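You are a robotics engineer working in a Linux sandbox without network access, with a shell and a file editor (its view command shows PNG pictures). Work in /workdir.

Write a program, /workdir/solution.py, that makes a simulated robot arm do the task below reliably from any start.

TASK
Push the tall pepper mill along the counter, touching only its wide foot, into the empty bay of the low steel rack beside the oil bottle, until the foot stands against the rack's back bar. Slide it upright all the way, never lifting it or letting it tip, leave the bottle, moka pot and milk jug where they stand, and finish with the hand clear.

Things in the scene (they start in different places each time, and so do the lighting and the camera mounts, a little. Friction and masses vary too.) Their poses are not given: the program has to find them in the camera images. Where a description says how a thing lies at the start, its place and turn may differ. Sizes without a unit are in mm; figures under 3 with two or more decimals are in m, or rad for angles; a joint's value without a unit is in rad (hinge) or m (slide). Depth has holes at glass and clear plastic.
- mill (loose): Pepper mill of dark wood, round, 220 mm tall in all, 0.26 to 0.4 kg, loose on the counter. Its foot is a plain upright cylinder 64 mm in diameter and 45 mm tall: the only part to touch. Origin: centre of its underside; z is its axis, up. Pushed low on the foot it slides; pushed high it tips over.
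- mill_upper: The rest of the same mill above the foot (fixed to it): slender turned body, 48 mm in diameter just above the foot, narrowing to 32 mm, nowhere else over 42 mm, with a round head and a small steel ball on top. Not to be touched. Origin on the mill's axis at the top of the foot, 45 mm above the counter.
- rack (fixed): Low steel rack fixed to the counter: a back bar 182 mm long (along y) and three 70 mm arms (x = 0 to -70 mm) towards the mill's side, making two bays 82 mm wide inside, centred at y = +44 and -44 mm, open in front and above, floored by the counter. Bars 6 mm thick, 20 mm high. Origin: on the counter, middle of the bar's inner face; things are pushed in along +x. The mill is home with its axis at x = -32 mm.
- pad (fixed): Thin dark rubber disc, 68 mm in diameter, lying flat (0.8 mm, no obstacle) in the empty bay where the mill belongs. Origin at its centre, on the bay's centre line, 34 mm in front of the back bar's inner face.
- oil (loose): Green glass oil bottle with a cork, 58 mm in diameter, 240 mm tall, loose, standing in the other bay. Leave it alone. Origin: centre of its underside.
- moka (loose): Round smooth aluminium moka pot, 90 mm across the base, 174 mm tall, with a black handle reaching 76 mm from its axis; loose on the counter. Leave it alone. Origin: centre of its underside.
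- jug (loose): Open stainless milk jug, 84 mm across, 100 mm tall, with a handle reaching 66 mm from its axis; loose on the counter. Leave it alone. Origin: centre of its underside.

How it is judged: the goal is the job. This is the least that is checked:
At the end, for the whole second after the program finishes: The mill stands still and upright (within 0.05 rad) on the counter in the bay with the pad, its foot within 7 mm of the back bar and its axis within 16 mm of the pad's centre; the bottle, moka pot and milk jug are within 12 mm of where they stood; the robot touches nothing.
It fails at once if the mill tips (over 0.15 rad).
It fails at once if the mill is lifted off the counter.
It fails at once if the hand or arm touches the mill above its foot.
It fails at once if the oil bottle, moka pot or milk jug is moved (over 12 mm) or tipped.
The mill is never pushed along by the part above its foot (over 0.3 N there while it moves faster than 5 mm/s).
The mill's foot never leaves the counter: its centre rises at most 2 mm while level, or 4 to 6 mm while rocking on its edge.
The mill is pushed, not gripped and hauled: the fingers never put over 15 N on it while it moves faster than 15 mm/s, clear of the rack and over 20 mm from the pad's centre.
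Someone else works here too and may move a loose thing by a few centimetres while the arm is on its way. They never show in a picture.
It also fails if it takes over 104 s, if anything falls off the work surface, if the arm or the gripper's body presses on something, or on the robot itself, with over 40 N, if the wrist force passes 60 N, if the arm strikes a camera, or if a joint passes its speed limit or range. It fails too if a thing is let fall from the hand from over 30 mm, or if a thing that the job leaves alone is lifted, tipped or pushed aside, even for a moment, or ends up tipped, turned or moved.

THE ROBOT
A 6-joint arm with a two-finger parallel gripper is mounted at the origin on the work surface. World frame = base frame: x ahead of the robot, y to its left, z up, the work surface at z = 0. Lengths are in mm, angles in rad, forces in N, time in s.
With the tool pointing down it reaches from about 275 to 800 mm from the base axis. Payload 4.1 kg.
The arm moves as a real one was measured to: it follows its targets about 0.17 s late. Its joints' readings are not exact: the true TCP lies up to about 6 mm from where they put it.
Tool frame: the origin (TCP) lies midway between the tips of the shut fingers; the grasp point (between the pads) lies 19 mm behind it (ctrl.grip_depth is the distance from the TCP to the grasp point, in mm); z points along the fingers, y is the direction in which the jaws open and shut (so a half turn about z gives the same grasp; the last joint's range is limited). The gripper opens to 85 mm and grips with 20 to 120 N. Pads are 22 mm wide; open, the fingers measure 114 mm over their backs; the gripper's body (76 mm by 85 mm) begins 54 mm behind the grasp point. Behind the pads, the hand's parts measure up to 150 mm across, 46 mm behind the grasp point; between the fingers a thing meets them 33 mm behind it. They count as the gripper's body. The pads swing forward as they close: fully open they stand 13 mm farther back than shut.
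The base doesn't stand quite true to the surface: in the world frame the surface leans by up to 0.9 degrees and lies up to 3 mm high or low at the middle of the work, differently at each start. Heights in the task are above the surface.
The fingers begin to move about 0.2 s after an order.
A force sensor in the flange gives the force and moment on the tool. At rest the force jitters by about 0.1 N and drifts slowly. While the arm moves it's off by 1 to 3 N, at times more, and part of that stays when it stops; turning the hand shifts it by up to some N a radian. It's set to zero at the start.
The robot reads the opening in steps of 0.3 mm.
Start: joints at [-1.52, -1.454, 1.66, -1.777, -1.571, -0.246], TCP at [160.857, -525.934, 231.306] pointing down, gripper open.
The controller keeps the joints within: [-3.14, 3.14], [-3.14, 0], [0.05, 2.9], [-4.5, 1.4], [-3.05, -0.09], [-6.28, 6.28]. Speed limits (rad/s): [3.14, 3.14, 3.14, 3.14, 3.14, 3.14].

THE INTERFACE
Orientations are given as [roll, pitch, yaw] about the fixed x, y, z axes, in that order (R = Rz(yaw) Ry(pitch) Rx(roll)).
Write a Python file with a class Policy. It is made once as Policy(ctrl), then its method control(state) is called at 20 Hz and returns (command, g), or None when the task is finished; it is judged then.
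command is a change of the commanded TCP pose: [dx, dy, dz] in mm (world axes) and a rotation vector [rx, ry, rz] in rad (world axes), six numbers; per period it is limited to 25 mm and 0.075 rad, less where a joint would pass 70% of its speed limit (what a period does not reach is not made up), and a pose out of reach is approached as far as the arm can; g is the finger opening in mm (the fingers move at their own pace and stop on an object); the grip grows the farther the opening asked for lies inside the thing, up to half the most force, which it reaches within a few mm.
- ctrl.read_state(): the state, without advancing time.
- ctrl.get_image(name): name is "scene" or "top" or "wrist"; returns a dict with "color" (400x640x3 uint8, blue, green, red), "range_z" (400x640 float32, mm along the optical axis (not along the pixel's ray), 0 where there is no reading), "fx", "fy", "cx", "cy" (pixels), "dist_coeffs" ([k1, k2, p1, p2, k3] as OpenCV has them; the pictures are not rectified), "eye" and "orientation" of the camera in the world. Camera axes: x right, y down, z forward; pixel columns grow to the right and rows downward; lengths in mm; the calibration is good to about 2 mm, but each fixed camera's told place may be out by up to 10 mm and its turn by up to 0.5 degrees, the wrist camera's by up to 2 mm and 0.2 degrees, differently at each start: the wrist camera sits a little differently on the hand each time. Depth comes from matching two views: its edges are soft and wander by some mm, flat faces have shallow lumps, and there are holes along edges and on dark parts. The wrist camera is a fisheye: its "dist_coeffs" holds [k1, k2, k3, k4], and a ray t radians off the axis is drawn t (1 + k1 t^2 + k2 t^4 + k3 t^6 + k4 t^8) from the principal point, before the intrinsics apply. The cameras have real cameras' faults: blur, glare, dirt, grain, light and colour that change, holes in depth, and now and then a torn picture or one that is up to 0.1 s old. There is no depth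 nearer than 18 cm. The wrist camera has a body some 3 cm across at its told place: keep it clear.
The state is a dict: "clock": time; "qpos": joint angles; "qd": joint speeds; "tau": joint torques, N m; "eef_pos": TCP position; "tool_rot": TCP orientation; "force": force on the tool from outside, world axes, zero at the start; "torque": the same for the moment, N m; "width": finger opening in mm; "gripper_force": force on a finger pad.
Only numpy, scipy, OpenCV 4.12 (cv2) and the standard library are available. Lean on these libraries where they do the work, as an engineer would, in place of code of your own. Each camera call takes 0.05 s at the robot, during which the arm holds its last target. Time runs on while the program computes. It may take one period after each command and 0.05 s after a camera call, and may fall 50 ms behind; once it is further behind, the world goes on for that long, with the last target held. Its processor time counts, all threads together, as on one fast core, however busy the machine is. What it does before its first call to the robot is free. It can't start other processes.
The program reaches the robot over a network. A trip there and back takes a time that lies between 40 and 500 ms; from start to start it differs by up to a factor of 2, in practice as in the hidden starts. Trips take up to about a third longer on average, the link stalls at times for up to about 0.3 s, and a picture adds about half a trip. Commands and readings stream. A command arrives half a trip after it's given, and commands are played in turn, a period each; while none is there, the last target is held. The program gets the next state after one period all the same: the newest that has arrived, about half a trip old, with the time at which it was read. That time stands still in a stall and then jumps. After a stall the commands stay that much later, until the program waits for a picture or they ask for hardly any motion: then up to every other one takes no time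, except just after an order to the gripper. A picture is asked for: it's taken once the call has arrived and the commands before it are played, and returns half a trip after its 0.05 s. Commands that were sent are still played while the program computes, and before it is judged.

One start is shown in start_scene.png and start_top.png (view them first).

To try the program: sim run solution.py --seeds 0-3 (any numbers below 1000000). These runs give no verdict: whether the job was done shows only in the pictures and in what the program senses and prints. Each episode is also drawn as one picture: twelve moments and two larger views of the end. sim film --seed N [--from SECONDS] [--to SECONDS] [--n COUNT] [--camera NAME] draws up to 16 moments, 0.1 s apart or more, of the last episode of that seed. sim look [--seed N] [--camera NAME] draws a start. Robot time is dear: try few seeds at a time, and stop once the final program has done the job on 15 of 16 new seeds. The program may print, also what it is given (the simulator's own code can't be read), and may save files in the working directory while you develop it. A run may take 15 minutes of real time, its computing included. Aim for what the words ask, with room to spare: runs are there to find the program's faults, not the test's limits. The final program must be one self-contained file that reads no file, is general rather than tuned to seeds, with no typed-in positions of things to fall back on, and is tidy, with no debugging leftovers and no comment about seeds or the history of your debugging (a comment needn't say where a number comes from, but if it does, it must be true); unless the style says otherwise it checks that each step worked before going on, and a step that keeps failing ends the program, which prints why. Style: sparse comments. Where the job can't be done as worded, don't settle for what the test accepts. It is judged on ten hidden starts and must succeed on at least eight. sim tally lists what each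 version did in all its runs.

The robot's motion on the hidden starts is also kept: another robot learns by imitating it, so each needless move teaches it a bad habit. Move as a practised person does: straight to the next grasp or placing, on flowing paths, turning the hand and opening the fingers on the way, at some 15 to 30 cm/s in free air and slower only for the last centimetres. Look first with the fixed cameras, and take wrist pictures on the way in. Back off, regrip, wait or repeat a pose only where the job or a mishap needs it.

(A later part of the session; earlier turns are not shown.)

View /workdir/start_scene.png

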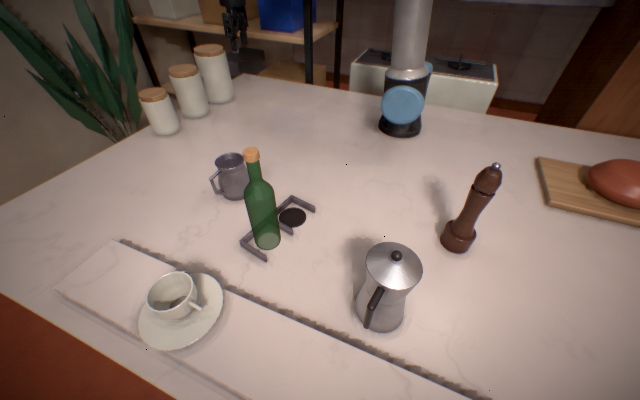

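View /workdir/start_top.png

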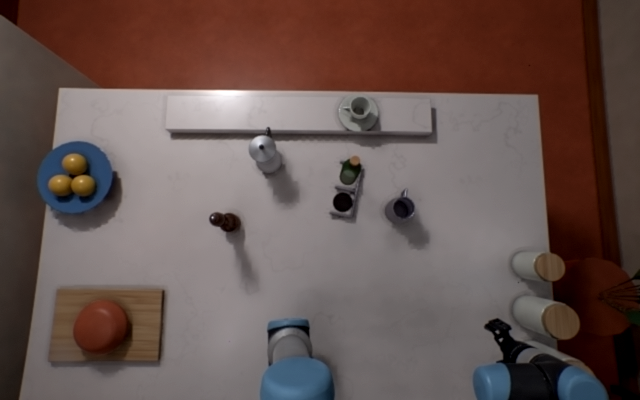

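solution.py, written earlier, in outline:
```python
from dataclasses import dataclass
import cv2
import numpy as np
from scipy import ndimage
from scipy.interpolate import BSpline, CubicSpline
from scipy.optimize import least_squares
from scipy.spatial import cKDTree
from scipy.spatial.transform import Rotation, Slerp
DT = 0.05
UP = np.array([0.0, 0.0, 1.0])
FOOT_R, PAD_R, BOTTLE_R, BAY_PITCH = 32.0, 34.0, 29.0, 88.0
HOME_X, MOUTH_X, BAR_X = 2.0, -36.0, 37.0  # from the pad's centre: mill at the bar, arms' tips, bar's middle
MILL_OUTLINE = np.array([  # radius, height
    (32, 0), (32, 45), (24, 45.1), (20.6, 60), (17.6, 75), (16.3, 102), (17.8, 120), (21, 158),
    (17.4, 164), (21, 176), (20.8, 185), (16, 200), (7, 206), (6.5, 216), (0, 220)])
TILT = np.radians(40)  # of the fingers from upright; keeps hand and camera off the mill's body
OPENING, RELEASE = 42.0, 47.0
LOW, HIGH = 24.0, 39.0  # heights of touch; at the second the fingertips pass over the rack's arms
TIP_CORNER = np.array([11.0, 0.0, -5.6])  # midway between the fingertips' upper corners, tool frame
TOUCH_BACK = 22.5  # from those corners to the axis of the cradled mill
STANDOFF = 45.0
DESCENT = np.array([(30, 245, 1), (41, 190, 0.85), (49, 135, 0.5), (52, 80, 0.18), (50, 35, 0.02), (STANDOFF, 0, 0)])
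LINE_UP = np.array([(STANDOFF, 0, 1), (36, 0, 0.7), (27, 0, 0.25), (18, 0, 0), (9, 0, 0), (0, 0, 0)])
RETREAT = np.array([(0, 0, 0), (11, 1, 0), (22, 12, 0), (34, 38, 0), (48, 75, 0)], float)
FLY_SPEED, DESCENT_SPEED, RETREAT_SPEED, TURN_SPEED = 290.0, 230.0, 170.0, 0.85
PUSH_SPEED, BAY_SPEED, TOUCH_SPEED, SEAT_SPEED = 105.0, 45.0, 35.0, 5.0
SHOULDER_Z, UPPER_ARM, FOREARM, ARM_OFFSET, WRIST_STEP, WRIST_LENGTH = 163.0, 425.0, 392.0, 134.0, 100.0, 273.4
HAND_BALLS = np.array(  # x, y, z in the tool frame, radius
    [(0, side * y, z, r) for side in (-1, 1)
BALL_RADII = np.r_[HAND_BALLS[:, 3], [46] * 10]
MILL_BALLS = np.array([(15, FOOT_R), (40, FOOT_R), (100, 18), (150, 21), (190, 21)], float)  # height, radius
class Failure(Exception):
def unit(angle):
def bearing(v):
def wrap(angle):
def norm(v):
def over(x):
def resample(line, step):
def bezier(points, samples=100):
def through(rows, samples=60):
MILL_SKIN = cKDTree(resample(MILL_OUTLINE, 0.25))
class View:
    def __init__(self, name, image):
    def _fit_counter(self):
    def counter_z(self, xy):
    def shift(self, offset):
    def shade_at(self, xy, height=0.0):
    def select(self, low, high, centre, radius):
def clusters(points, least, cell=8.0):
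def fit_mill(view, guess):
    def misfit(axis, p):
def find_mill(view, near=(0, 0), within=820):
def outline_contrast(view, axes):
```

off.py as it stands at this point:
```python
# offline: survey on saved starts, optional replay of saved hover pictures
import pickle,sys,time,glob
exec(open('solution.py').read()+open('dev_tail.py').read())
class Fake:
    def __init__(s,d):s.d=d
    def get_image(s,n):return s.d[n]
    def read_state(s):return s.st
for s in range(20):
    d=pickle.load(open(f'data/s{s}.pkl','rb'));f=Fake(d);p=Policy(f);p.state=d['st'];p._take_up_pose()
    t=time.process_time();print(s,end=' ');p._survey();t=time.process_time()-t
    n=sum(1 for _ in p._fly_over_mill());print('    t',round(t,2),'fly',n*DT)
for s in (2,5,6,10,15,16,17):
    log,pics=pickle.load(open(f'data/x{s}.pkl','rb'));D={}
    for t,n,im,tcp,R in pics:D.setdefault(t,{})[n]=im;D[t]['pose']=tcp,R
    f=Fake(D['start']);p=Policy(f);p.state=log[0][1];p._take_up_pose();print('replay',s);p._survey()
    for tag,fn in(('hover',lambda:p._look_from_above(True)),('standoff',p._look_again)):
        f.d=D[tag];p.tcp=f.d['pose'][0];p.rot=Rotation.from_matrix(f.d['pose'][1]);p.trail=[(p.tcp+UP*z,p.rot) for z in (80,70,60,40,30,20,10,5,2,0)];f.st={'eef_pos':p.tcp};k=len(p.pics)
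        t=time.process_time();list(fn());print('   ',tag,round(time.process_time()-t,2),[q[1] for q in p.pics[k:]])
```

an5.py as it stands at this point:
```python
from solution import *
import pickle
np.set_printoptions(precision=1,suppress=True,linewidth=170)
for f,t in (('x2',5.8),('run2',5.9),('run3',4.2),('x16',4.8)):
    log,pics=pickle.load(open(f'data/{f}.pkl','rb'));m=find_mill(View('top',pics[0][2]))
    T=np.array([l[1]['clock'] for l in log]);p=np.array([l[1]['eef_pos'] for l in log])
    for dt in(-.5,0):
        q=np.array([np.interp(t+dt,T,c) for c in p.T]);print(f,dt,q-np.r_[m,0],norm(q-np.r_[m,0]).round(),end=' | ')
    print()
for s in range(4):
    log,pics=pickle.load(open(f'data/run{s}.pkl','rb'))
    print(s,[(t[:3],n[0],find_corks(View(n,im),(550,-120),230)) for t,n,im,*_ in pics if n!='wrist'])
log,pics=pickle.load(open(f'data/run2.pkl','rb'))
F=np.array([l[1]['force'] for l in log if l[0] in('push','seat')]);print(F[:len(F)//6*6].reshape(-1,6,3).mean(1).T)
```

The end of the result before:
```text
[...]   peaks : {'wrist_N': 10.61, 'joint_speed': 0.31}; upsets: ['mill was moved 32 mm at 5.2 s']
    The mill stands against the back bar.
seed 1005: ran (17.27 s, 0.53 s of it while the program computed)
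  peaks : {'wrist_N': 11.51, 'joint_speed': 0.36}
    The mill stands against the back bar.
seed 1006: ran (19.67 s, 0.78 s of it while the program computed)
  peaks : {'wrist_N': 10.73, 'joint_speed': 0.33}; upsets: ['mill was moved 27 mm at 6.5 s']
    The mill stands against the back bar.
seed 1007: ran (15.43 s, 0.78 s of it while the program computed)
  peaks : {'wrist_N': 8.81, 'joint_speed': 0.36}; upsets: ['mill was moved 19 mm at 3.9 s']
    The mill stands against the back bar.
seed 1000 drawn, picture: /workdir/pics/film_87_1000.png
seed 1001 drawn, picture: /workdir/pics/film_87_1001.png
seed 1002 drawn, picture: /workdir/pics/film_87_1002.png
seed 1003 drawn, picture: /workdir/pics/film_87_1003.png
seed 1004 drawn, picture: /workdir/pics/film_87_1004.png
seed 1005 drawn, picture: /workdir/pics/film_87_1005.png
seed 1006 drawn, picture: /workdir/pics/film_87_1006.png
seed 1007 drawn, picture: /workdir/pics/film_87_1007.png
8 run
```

```bash
cd /workdir; cat > ends.py <<'E'
import cv2,sys,glob,numpy as np,os
T=[]
for s in sys.argv[1:]:
    im=cv2.imread(max(glob.glob(f'pics/film_*_{s}.png'),key=os.path.getmtime))
    a=np.hstack([cv2.resize(im[0:225,0:300],(400,300)),cv2.resize(im[450:675,900:1200],(400,300)),cv2.resize(im[720:945,210:360],(200,300))])
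    a=np.clip(a*(170/np.percentile(a,85)),0,255).astype(np.uint8);cv2.putText(a,s,(5,290),0,.8,(0,255,255),2);T.append(a)
cv2.imwrite('m.png',np.vstack([np.hstack(T[i:i+2]) for i in range(0,len(T),2)]))
E
python3 ends.py $(seq 1000 1007); sim film --seed 1006 --from 5.5 --to 10 --n 12 --camera wrist
```

View /workdir/m.png

```text
picture: /workdir/pics/part_2_1006.png
```

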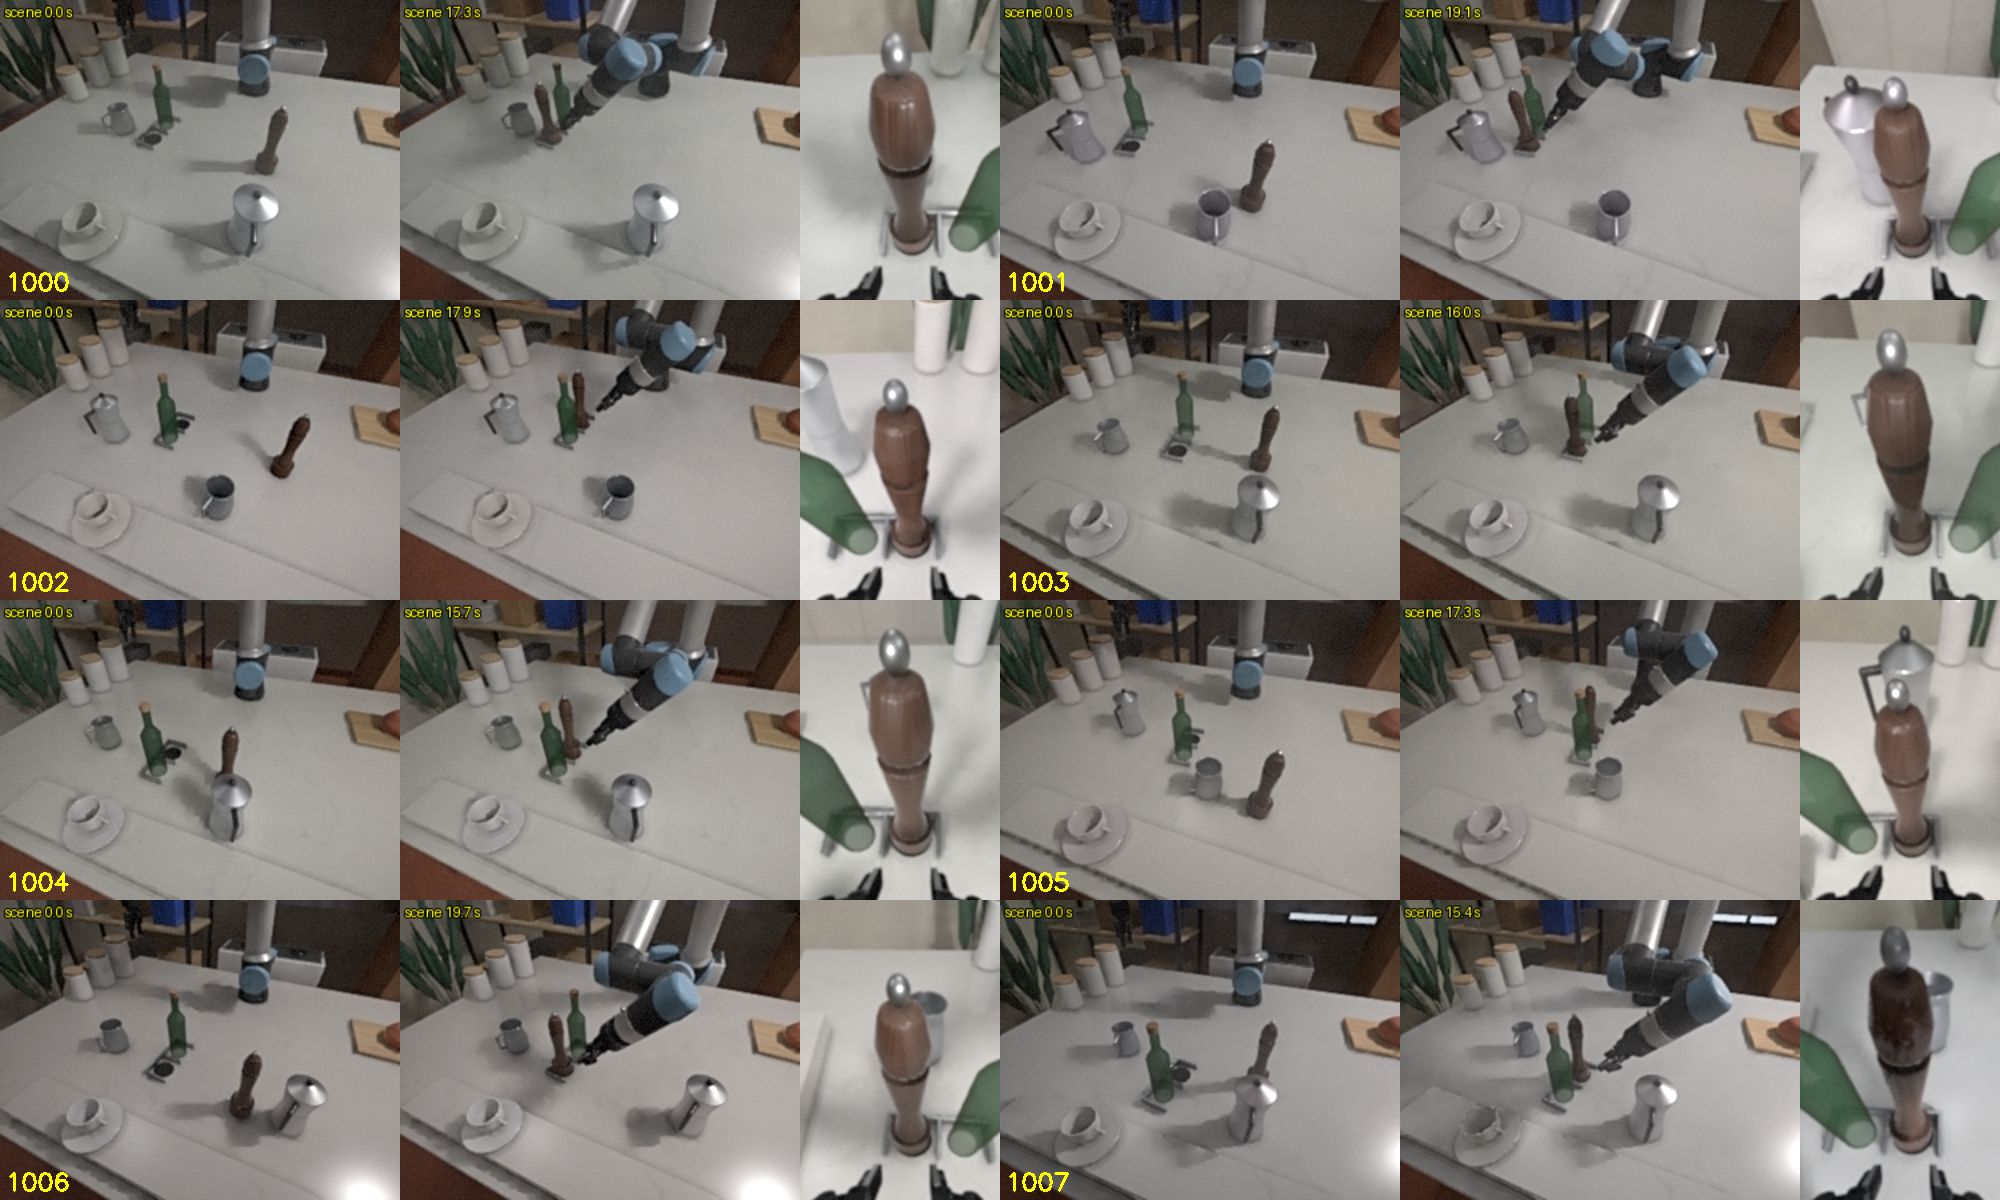

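```bash
cd /workdir; sim run solution.py --seeds 1008-1015 | tee f2.log | sed 's/(forces.*limit)//' | grep -v 'printed\|drawn'; python3 ends.py $(seq 1008 1015)
```

View /workdir/m.png

View /workdir/pics/part_2_1006.png

```text
seed 1008: ran (17.45 s, 0.93 s of it while the program computed)
  peaks : {'wrist_N': 11.06, 'joint_speed': 0.39}; upsets: ['mill was moved 19 mm at 6.3 s']
    The mill stands against the back bar.
seed 1009: ran (16.97 s, 0.65 s of it while the program computed)
  peaks : {'wrist_N': 12.17, 'joint_speed': 0.47}; upsets: ['mill was moved 32 mm at 5.7 s']
    The mill stands against the back bar.
seed 1010: ran (18.94 s, 1.08 s of it while the program computed)
  peaks : {'wrist_N': 11.81, 'joint_speed': 0.38}
    The mill stands against the back bar.
seed 1011: ran (16.34 s, 0.66 s of it while the program computed)
  peaks : {'wrist_N': 12.12, 'joint_speed': 0.36}; upsets: ['mill was moved 32 mm at 5.4 s']
    The mill stands against the back bar.
seed 1012: ran (16.86 s, 0.56 s of it while the program computed)
  peaks : {'wrist_N': 12.23, 'joint_speed': 0.39}
    The mill stands against the back bar.
seed 1013: ran (16.37 s, 0.82 s of it while the program computed)
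  peaks : {'wrist_N': 10.61, 'joint_speed': 0.32}; upsets: ['mill was moved 30 mm at 5.8 s']
    The mill stands against the back bar.
seed 1014: ran (18.27 s, 0.47 s of it while the program computed)
  peaks : {'wrist_N': 14.0, 'joint_speed': 0.4}
    The mill stands against the back bar.
seed 1015: ran (20.22 s, 1.13 s of it while the program computed)
  peaks : {'wrist_N': 8.92, 'joint_speed': 0.36}; upsets: ['mill was moved 29 mm at 6.7 s']
    The mill stands against the back bar.
8 run
```

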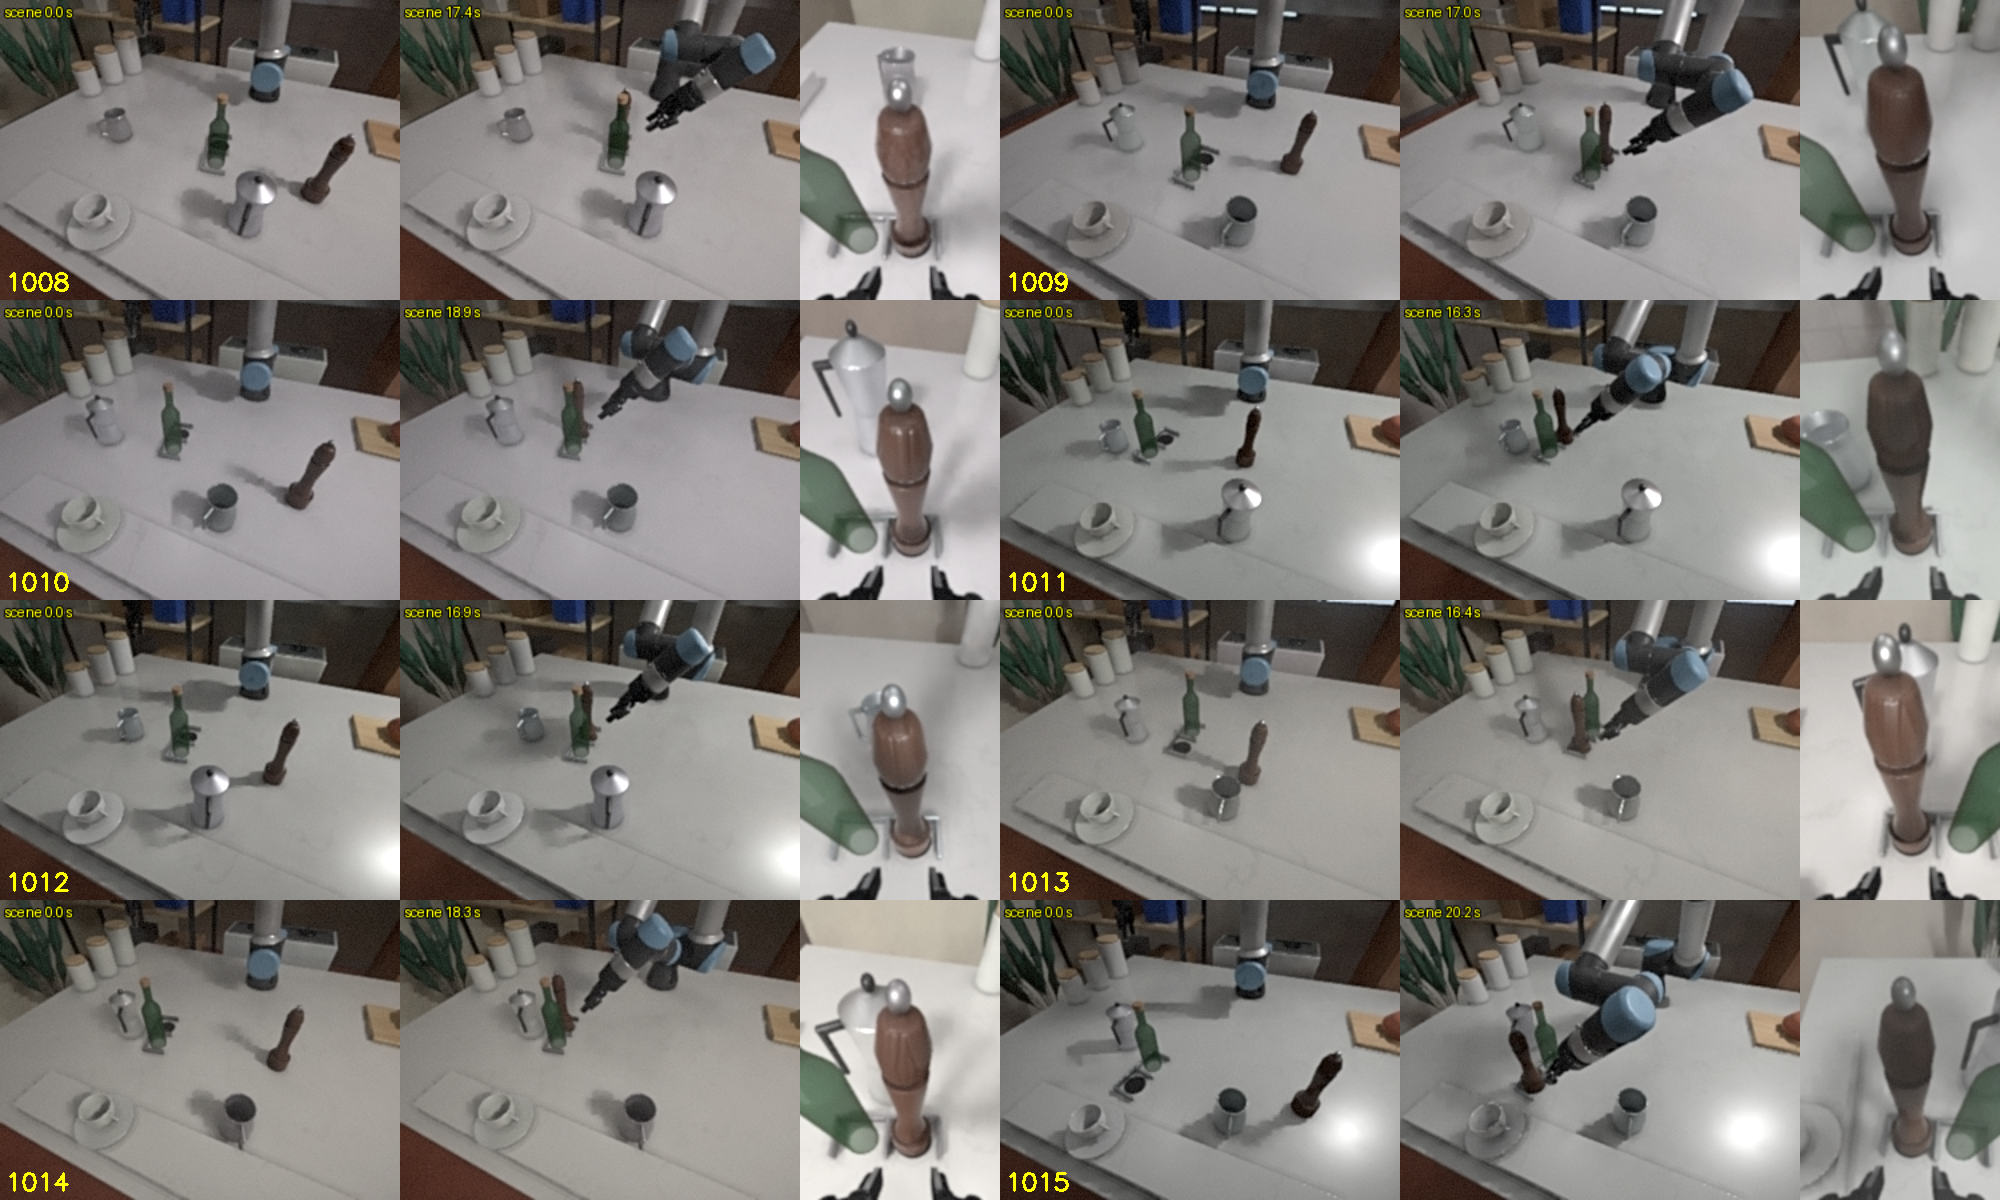

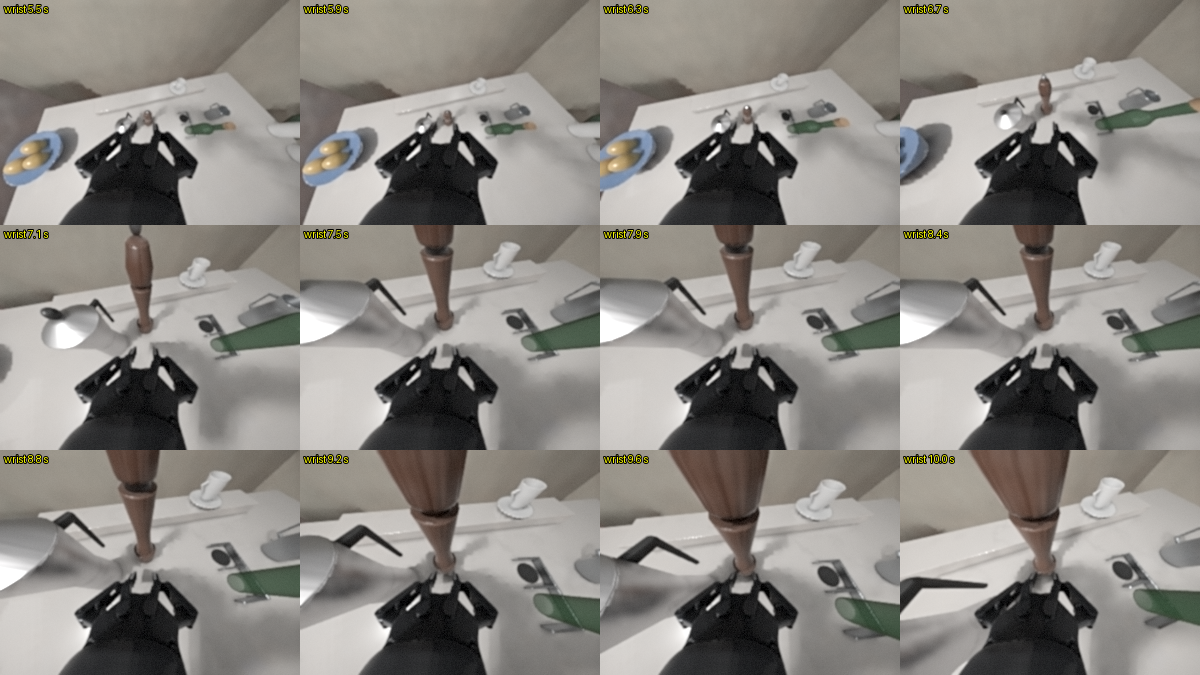

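```bash
cd /workdir; sim tally | tail -25; cat > rep.py <<'E'
import pickle
exec(open('solution.py').read()+open('dev_tail.py').read())
class Fake:
    def get_image(s,n):return s.d[n]
    def read_state(s):return s.st
for s in (23,46):
    log,pics=pickle.load(open(f'data/run{s}.pkl','rb'));D={}
    for t,n,im,tcp,R in pics:D.setdefault(t,{})[n]=im;D[t]['pose']=tcp,R
    f=Fake();f.d=D['start'];p=Policy(f);p.state=log[0][1];p._take_up_pose();p._survey()
    f.d=D['hover'];p.tcp=f.d['pose'][0];p.rot=Rotation.from_matrix(f.d['pose'][1]);p.trail=[(p.tcp,p.rot)];f.st={'eef_pos':p.tcp}
    try:list(p._look_from_above())
    except Failure as e:print(e)
E
python3 rep.py; grep -n -i 'seed\|dbg\|pickle\|open(' solution.py; mkdir -p dev && mv $(ls *.py *.sh *.log m.png | grep -v '^solution.py$') data dev/; ls
```

```text
version 1, cap.py: 2 runs, on seeds 0-1; peak wrist force 0 N, highest fall 0 mm, largest shift of a thing to be left alone 0 mm
version 2, cap.py: 58 runs, on seeds 2-59; peak wrist force 0 N, highest fall 0 mm, largest shift of a thing to be left alone 0 mm
version 3, x1.py: 2 runs, on seeds 5-6; peak wrist force 18 N, highest fall 0 mm, largest shift of a thing to be left alone 0 mm
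version 4, x1.py: 5 runs, on seeds 2,10,15-17; peak wrist force 19 N, highest fall 0 mm, largest shift of a thing to be left alone 0 mm
version 5, dev.py: 4 runs, on seeds 0-3; peak wrist force 12 N, highest fall 0 mm, largest shift of a thing to be left alone 1 mm
version 6, dev.py: 5 runs, on seeds 23,35,46,55,57; peak wrist force 14 N, highest fall 0 mm, largest shift of a thing to be left alone 0 mm
version 7, fa.py: 1 runs, on seeds 9; peak wrist force 10 N, highest fall 0 mm, largest shift of a thing to be left alone 0 mm
version 8, fb.py: 1 runs, on seeds 20; peak wrist force 11 N, highest fall 0 mm, largest shift of a thing to be left alone 0 mm
version 9, fc.py: 1 runs, on seeds 26; peak wrist force 10 N, highest fall 0 mm, largest shift of a thing to be left alone 0 mm
version 10, solution.py as it stands: 16 runs, on seeds 1000-1015; peak wrist force 14 N, highest fall 0 mm, largest shift of a thing to be left alone 0 mm
plan start h39 ok1 foot18 arms6.0 robot3@7 span449-691 skew26 turn0 b[20. 25.] mill[601.9 209.1] pad[623.  -81.3]
plan hover h39 ok1 foot17 arms5.8 robot3@7 span448-717 skew26 turn0 b[20. 25.] mill[620.2 232.1] pad[623.7 -74.9]
plan start h39 ok1 foot27 arms8.1 robot9@7 span424-652 skew23 turn0 b[10. 19.] mill[560.6 206.8] pad[626.9 -85. ]
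plan hover h39 ok1 foot27 arms8.0 robot8@7 span423-654 skew23 turn0 b[10. 20.] mill[561.8 209.9] pad[629.2 -80.6]
dev
pics
solution.py
start_scene.png
start_top.png
```

```bash
cd /workdir/dev; cat > an7.py <<'E'
import sys;sys.path.insert(0,'..')
from solution import *
import pickle
np.set_printoptions(precision=1,suppress=True,linewidth=170)
for s,f in [(k,'run%d'%k) for k in(0,1,2,3,46)]+[(10,'x10'),(16,'x16')]:
    log,pics=pickle.load(open(f'data/{f}.pkl','rb'))
    P={(t,n):View(n,im) for t,n,im,tcp,R in pics}
    top,w=P['start','top'],P['hover','wrist']
    rt,ct=find_rack(top,find_corks(top));pw=find_pad(w,rt.pad,36);ct=ct+pw-rt.pad
    c=find_corks(w,ct,50);c=(c[0]+ct)/2
    rows=[]
    for tag,st,_ in log:
        if tag in('start','fly','hover'):continue
        R=Rotation.from_euler('xyz',st['tool_rot']).as_matrix();tcp=st['eef_pos'].copy();tcp[2]-=w.counter_z(tcp[:2])
        B,_=robot_balls(tcp,R);B[:5]-=R[:,1]*(st['width']-42)/2*np.array([1,1,1,.6,.1])[:,None];B[5:10]+=R[:,1]*(st['width']-42)/2*np.array([1,1,1,.6,.1])[:,None]
        r=norm(B[:,:2]-c);d=np.minimum(np.hypot(over(r-29),over(B[:,2]-170)),np.hypot(over(r-13),over(B[:,2]-240)))-BALL_RADII
        full=np.hypot(over(r-29),over(B[:,2]-240))-BALL_RADII
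        rows.append((tag,st['clock'],d.min(),d.argmin(),st['width'],st['force'],st['torque'],full.min(),full.argmin(),d[19:].min()))
    k=int(np.argmin([r[2] for r in rows]));print(s,rows[k][:5],'arm',round(min(r[9] for r in rows)),'fat bottle',min((round(r[7],1),r[8]) for r in rows))
    if s==2:
        for r in rows[-62::2]:print('   ',r[0],round(r[1],2),round(r[2],1),r[3],round(r[4],1),r[5],r[6]*100)
E
python3 an7.py | sed 's/np\.[a-z0-9]*//g'
```

```text
0 ('back', 14.85, (6.7021623087148825), (7), 52.416) arm 15 fat bottle ((-1.2), (25))
1 ('back', 14.0333, (20.751012861552702), (5), 52.416) arm 26 fat bottle ((10.4), (25))
2 ('back', 13.4, (4.654245428978506), (7), 52.416) arm 15 fat bottle ((-1.2), (25))
    push 11.25 26.7 7 48.0 [-1.1  1.9  1.3] [106.6  30.4   5.5]
    push 11.33 24.8 7 48.0 [-0.7  1.   0.8] [107.2  28.6   6.9]
    push 11.43 22.5 7 48.0 [-0.3  2.   1.4] [107.   25.3   7.1]
    push 11.56 19.6 7 48.0 [-0.3  1.7  0.9] [107.1  20.5   5.8]
    push 11.63 17.7 7 48.0 [-0.1  2.   0.7] [108.   18.9   4.8]
    seat 11.73 15.2 7 48.0 [0.4 2.  1.3] [108.7  19.6   5.3]
    seat 11.85 12.5 7 48.0 [0.6 1.  1.5] [106.5  16.8   5.3]
    seat 11.94 11.1 7 48.0 [0.2 0.8 1.7] [106.   15.4   6.6]
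    seat 12.06 10.4 7 48.0 [0.4 0.9 1. ] [108.6  14.9   7.6]
    seat 12.16 10.1 7 48.0 [0.3 1.5 0.9] [108.2  14.6   6.5]
    seat 12.25 9.8 7 48.0 [0.6 1.5 1.1] [107.4  12.8   7.4]
    seat 12.35 9.5 7 48.0 [0.9 1.1 1.2] [106.4  16.3   5.8]
    seat 12.44 9.1 7 48.0 [0.7 1.1 1.1] [108.6  17.    5.9]
    seat 12.55 8.7 7 48.0 [0.4 0.9 1. ] [108.1  15.    6.3]
    seat 12.66 8.3 7 48.0 [0.1 0.9 1.5] [106.9  16.3   7.2]
    seat 12.74 8.0 7 48.0 [0.2 1.2 1.4] [107.5  16.8   5.8]
    seat 12.83 7.6 7 48.0 [-0.3  1.3  1.8] [106.4  17.6   6.4]
    back 12.94 7.3 7 48.0 [-0.2  2.9  2.1] [141.5  14.3  15. ]
    back 13.05 7.0 7 48.0 [0.7 5.6 2.1] [177.1   0.1  35.5]
    back 13.16 6.8 7 48.0 [0.9 7.5 2.5] [216.9 -16.3  59.2]
    back 13.25 6.6 7 48.0 [0.9 8.9 3.3] [236.3 -22.7  68.2]
    back 13.35 4.7 7 52.1 [-0.3 -0.4  0.3] [101.   20.    0.2]
    back 13.43 5.0 7 52.4 [-0.7 -0.8  0.4] [99.6 20.6  1.4]
    back 13.55 8.6 7 52.4 [-0.4 -0.1 -0.3] [105.1  21.6   1.1]
    back 13.63 13.2 7 52.4 [ 0.6 -0.2  0.1] [109.9  21.2   0.3]
    back 13.75 20.5 7 52.4 [ 0.2  0.2 -0.6] [109.   22.2  -0.1]
    back 13.86 25.9 5 52.4 [-0.1 -0.3 -0.3] [107.2  21.9   1.2]
    back 13.95 28.7 5 52.4 [-0.5  0.8  0.8] [102.9  20.8   0.5]
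    back 14.04 31.3 5 52.4 [-0.2  1.   0.7] [100.7  19.5  -1.1]
    back 14.15 33.5 5 52.4 [0.8 0.3 1.2] [102.3  22.3   0.5]
    back 14.26 34.6 5 52.4 [-0.1  0.3  0.3] [101.1  20.5   1.5]
3 ('back', 13.6417, (15.274785672288104), (25), 48.048) arm 15 fat bottle ((-0.7), (25))
46 ('back', 14.4, (6.149479660920939), (7), 47.112) arm 27 fat bottle ((6.1), (7))
10 ('back', 21.4667, (-1.0161747045037046), (25), 53.04) arm -1 fat bottle ((-17.0), (25))
16 ('back', 20.6583, (3.413602588274671), (7), 53.04) arm 16 fat bottle ((-0.2), (25))
```

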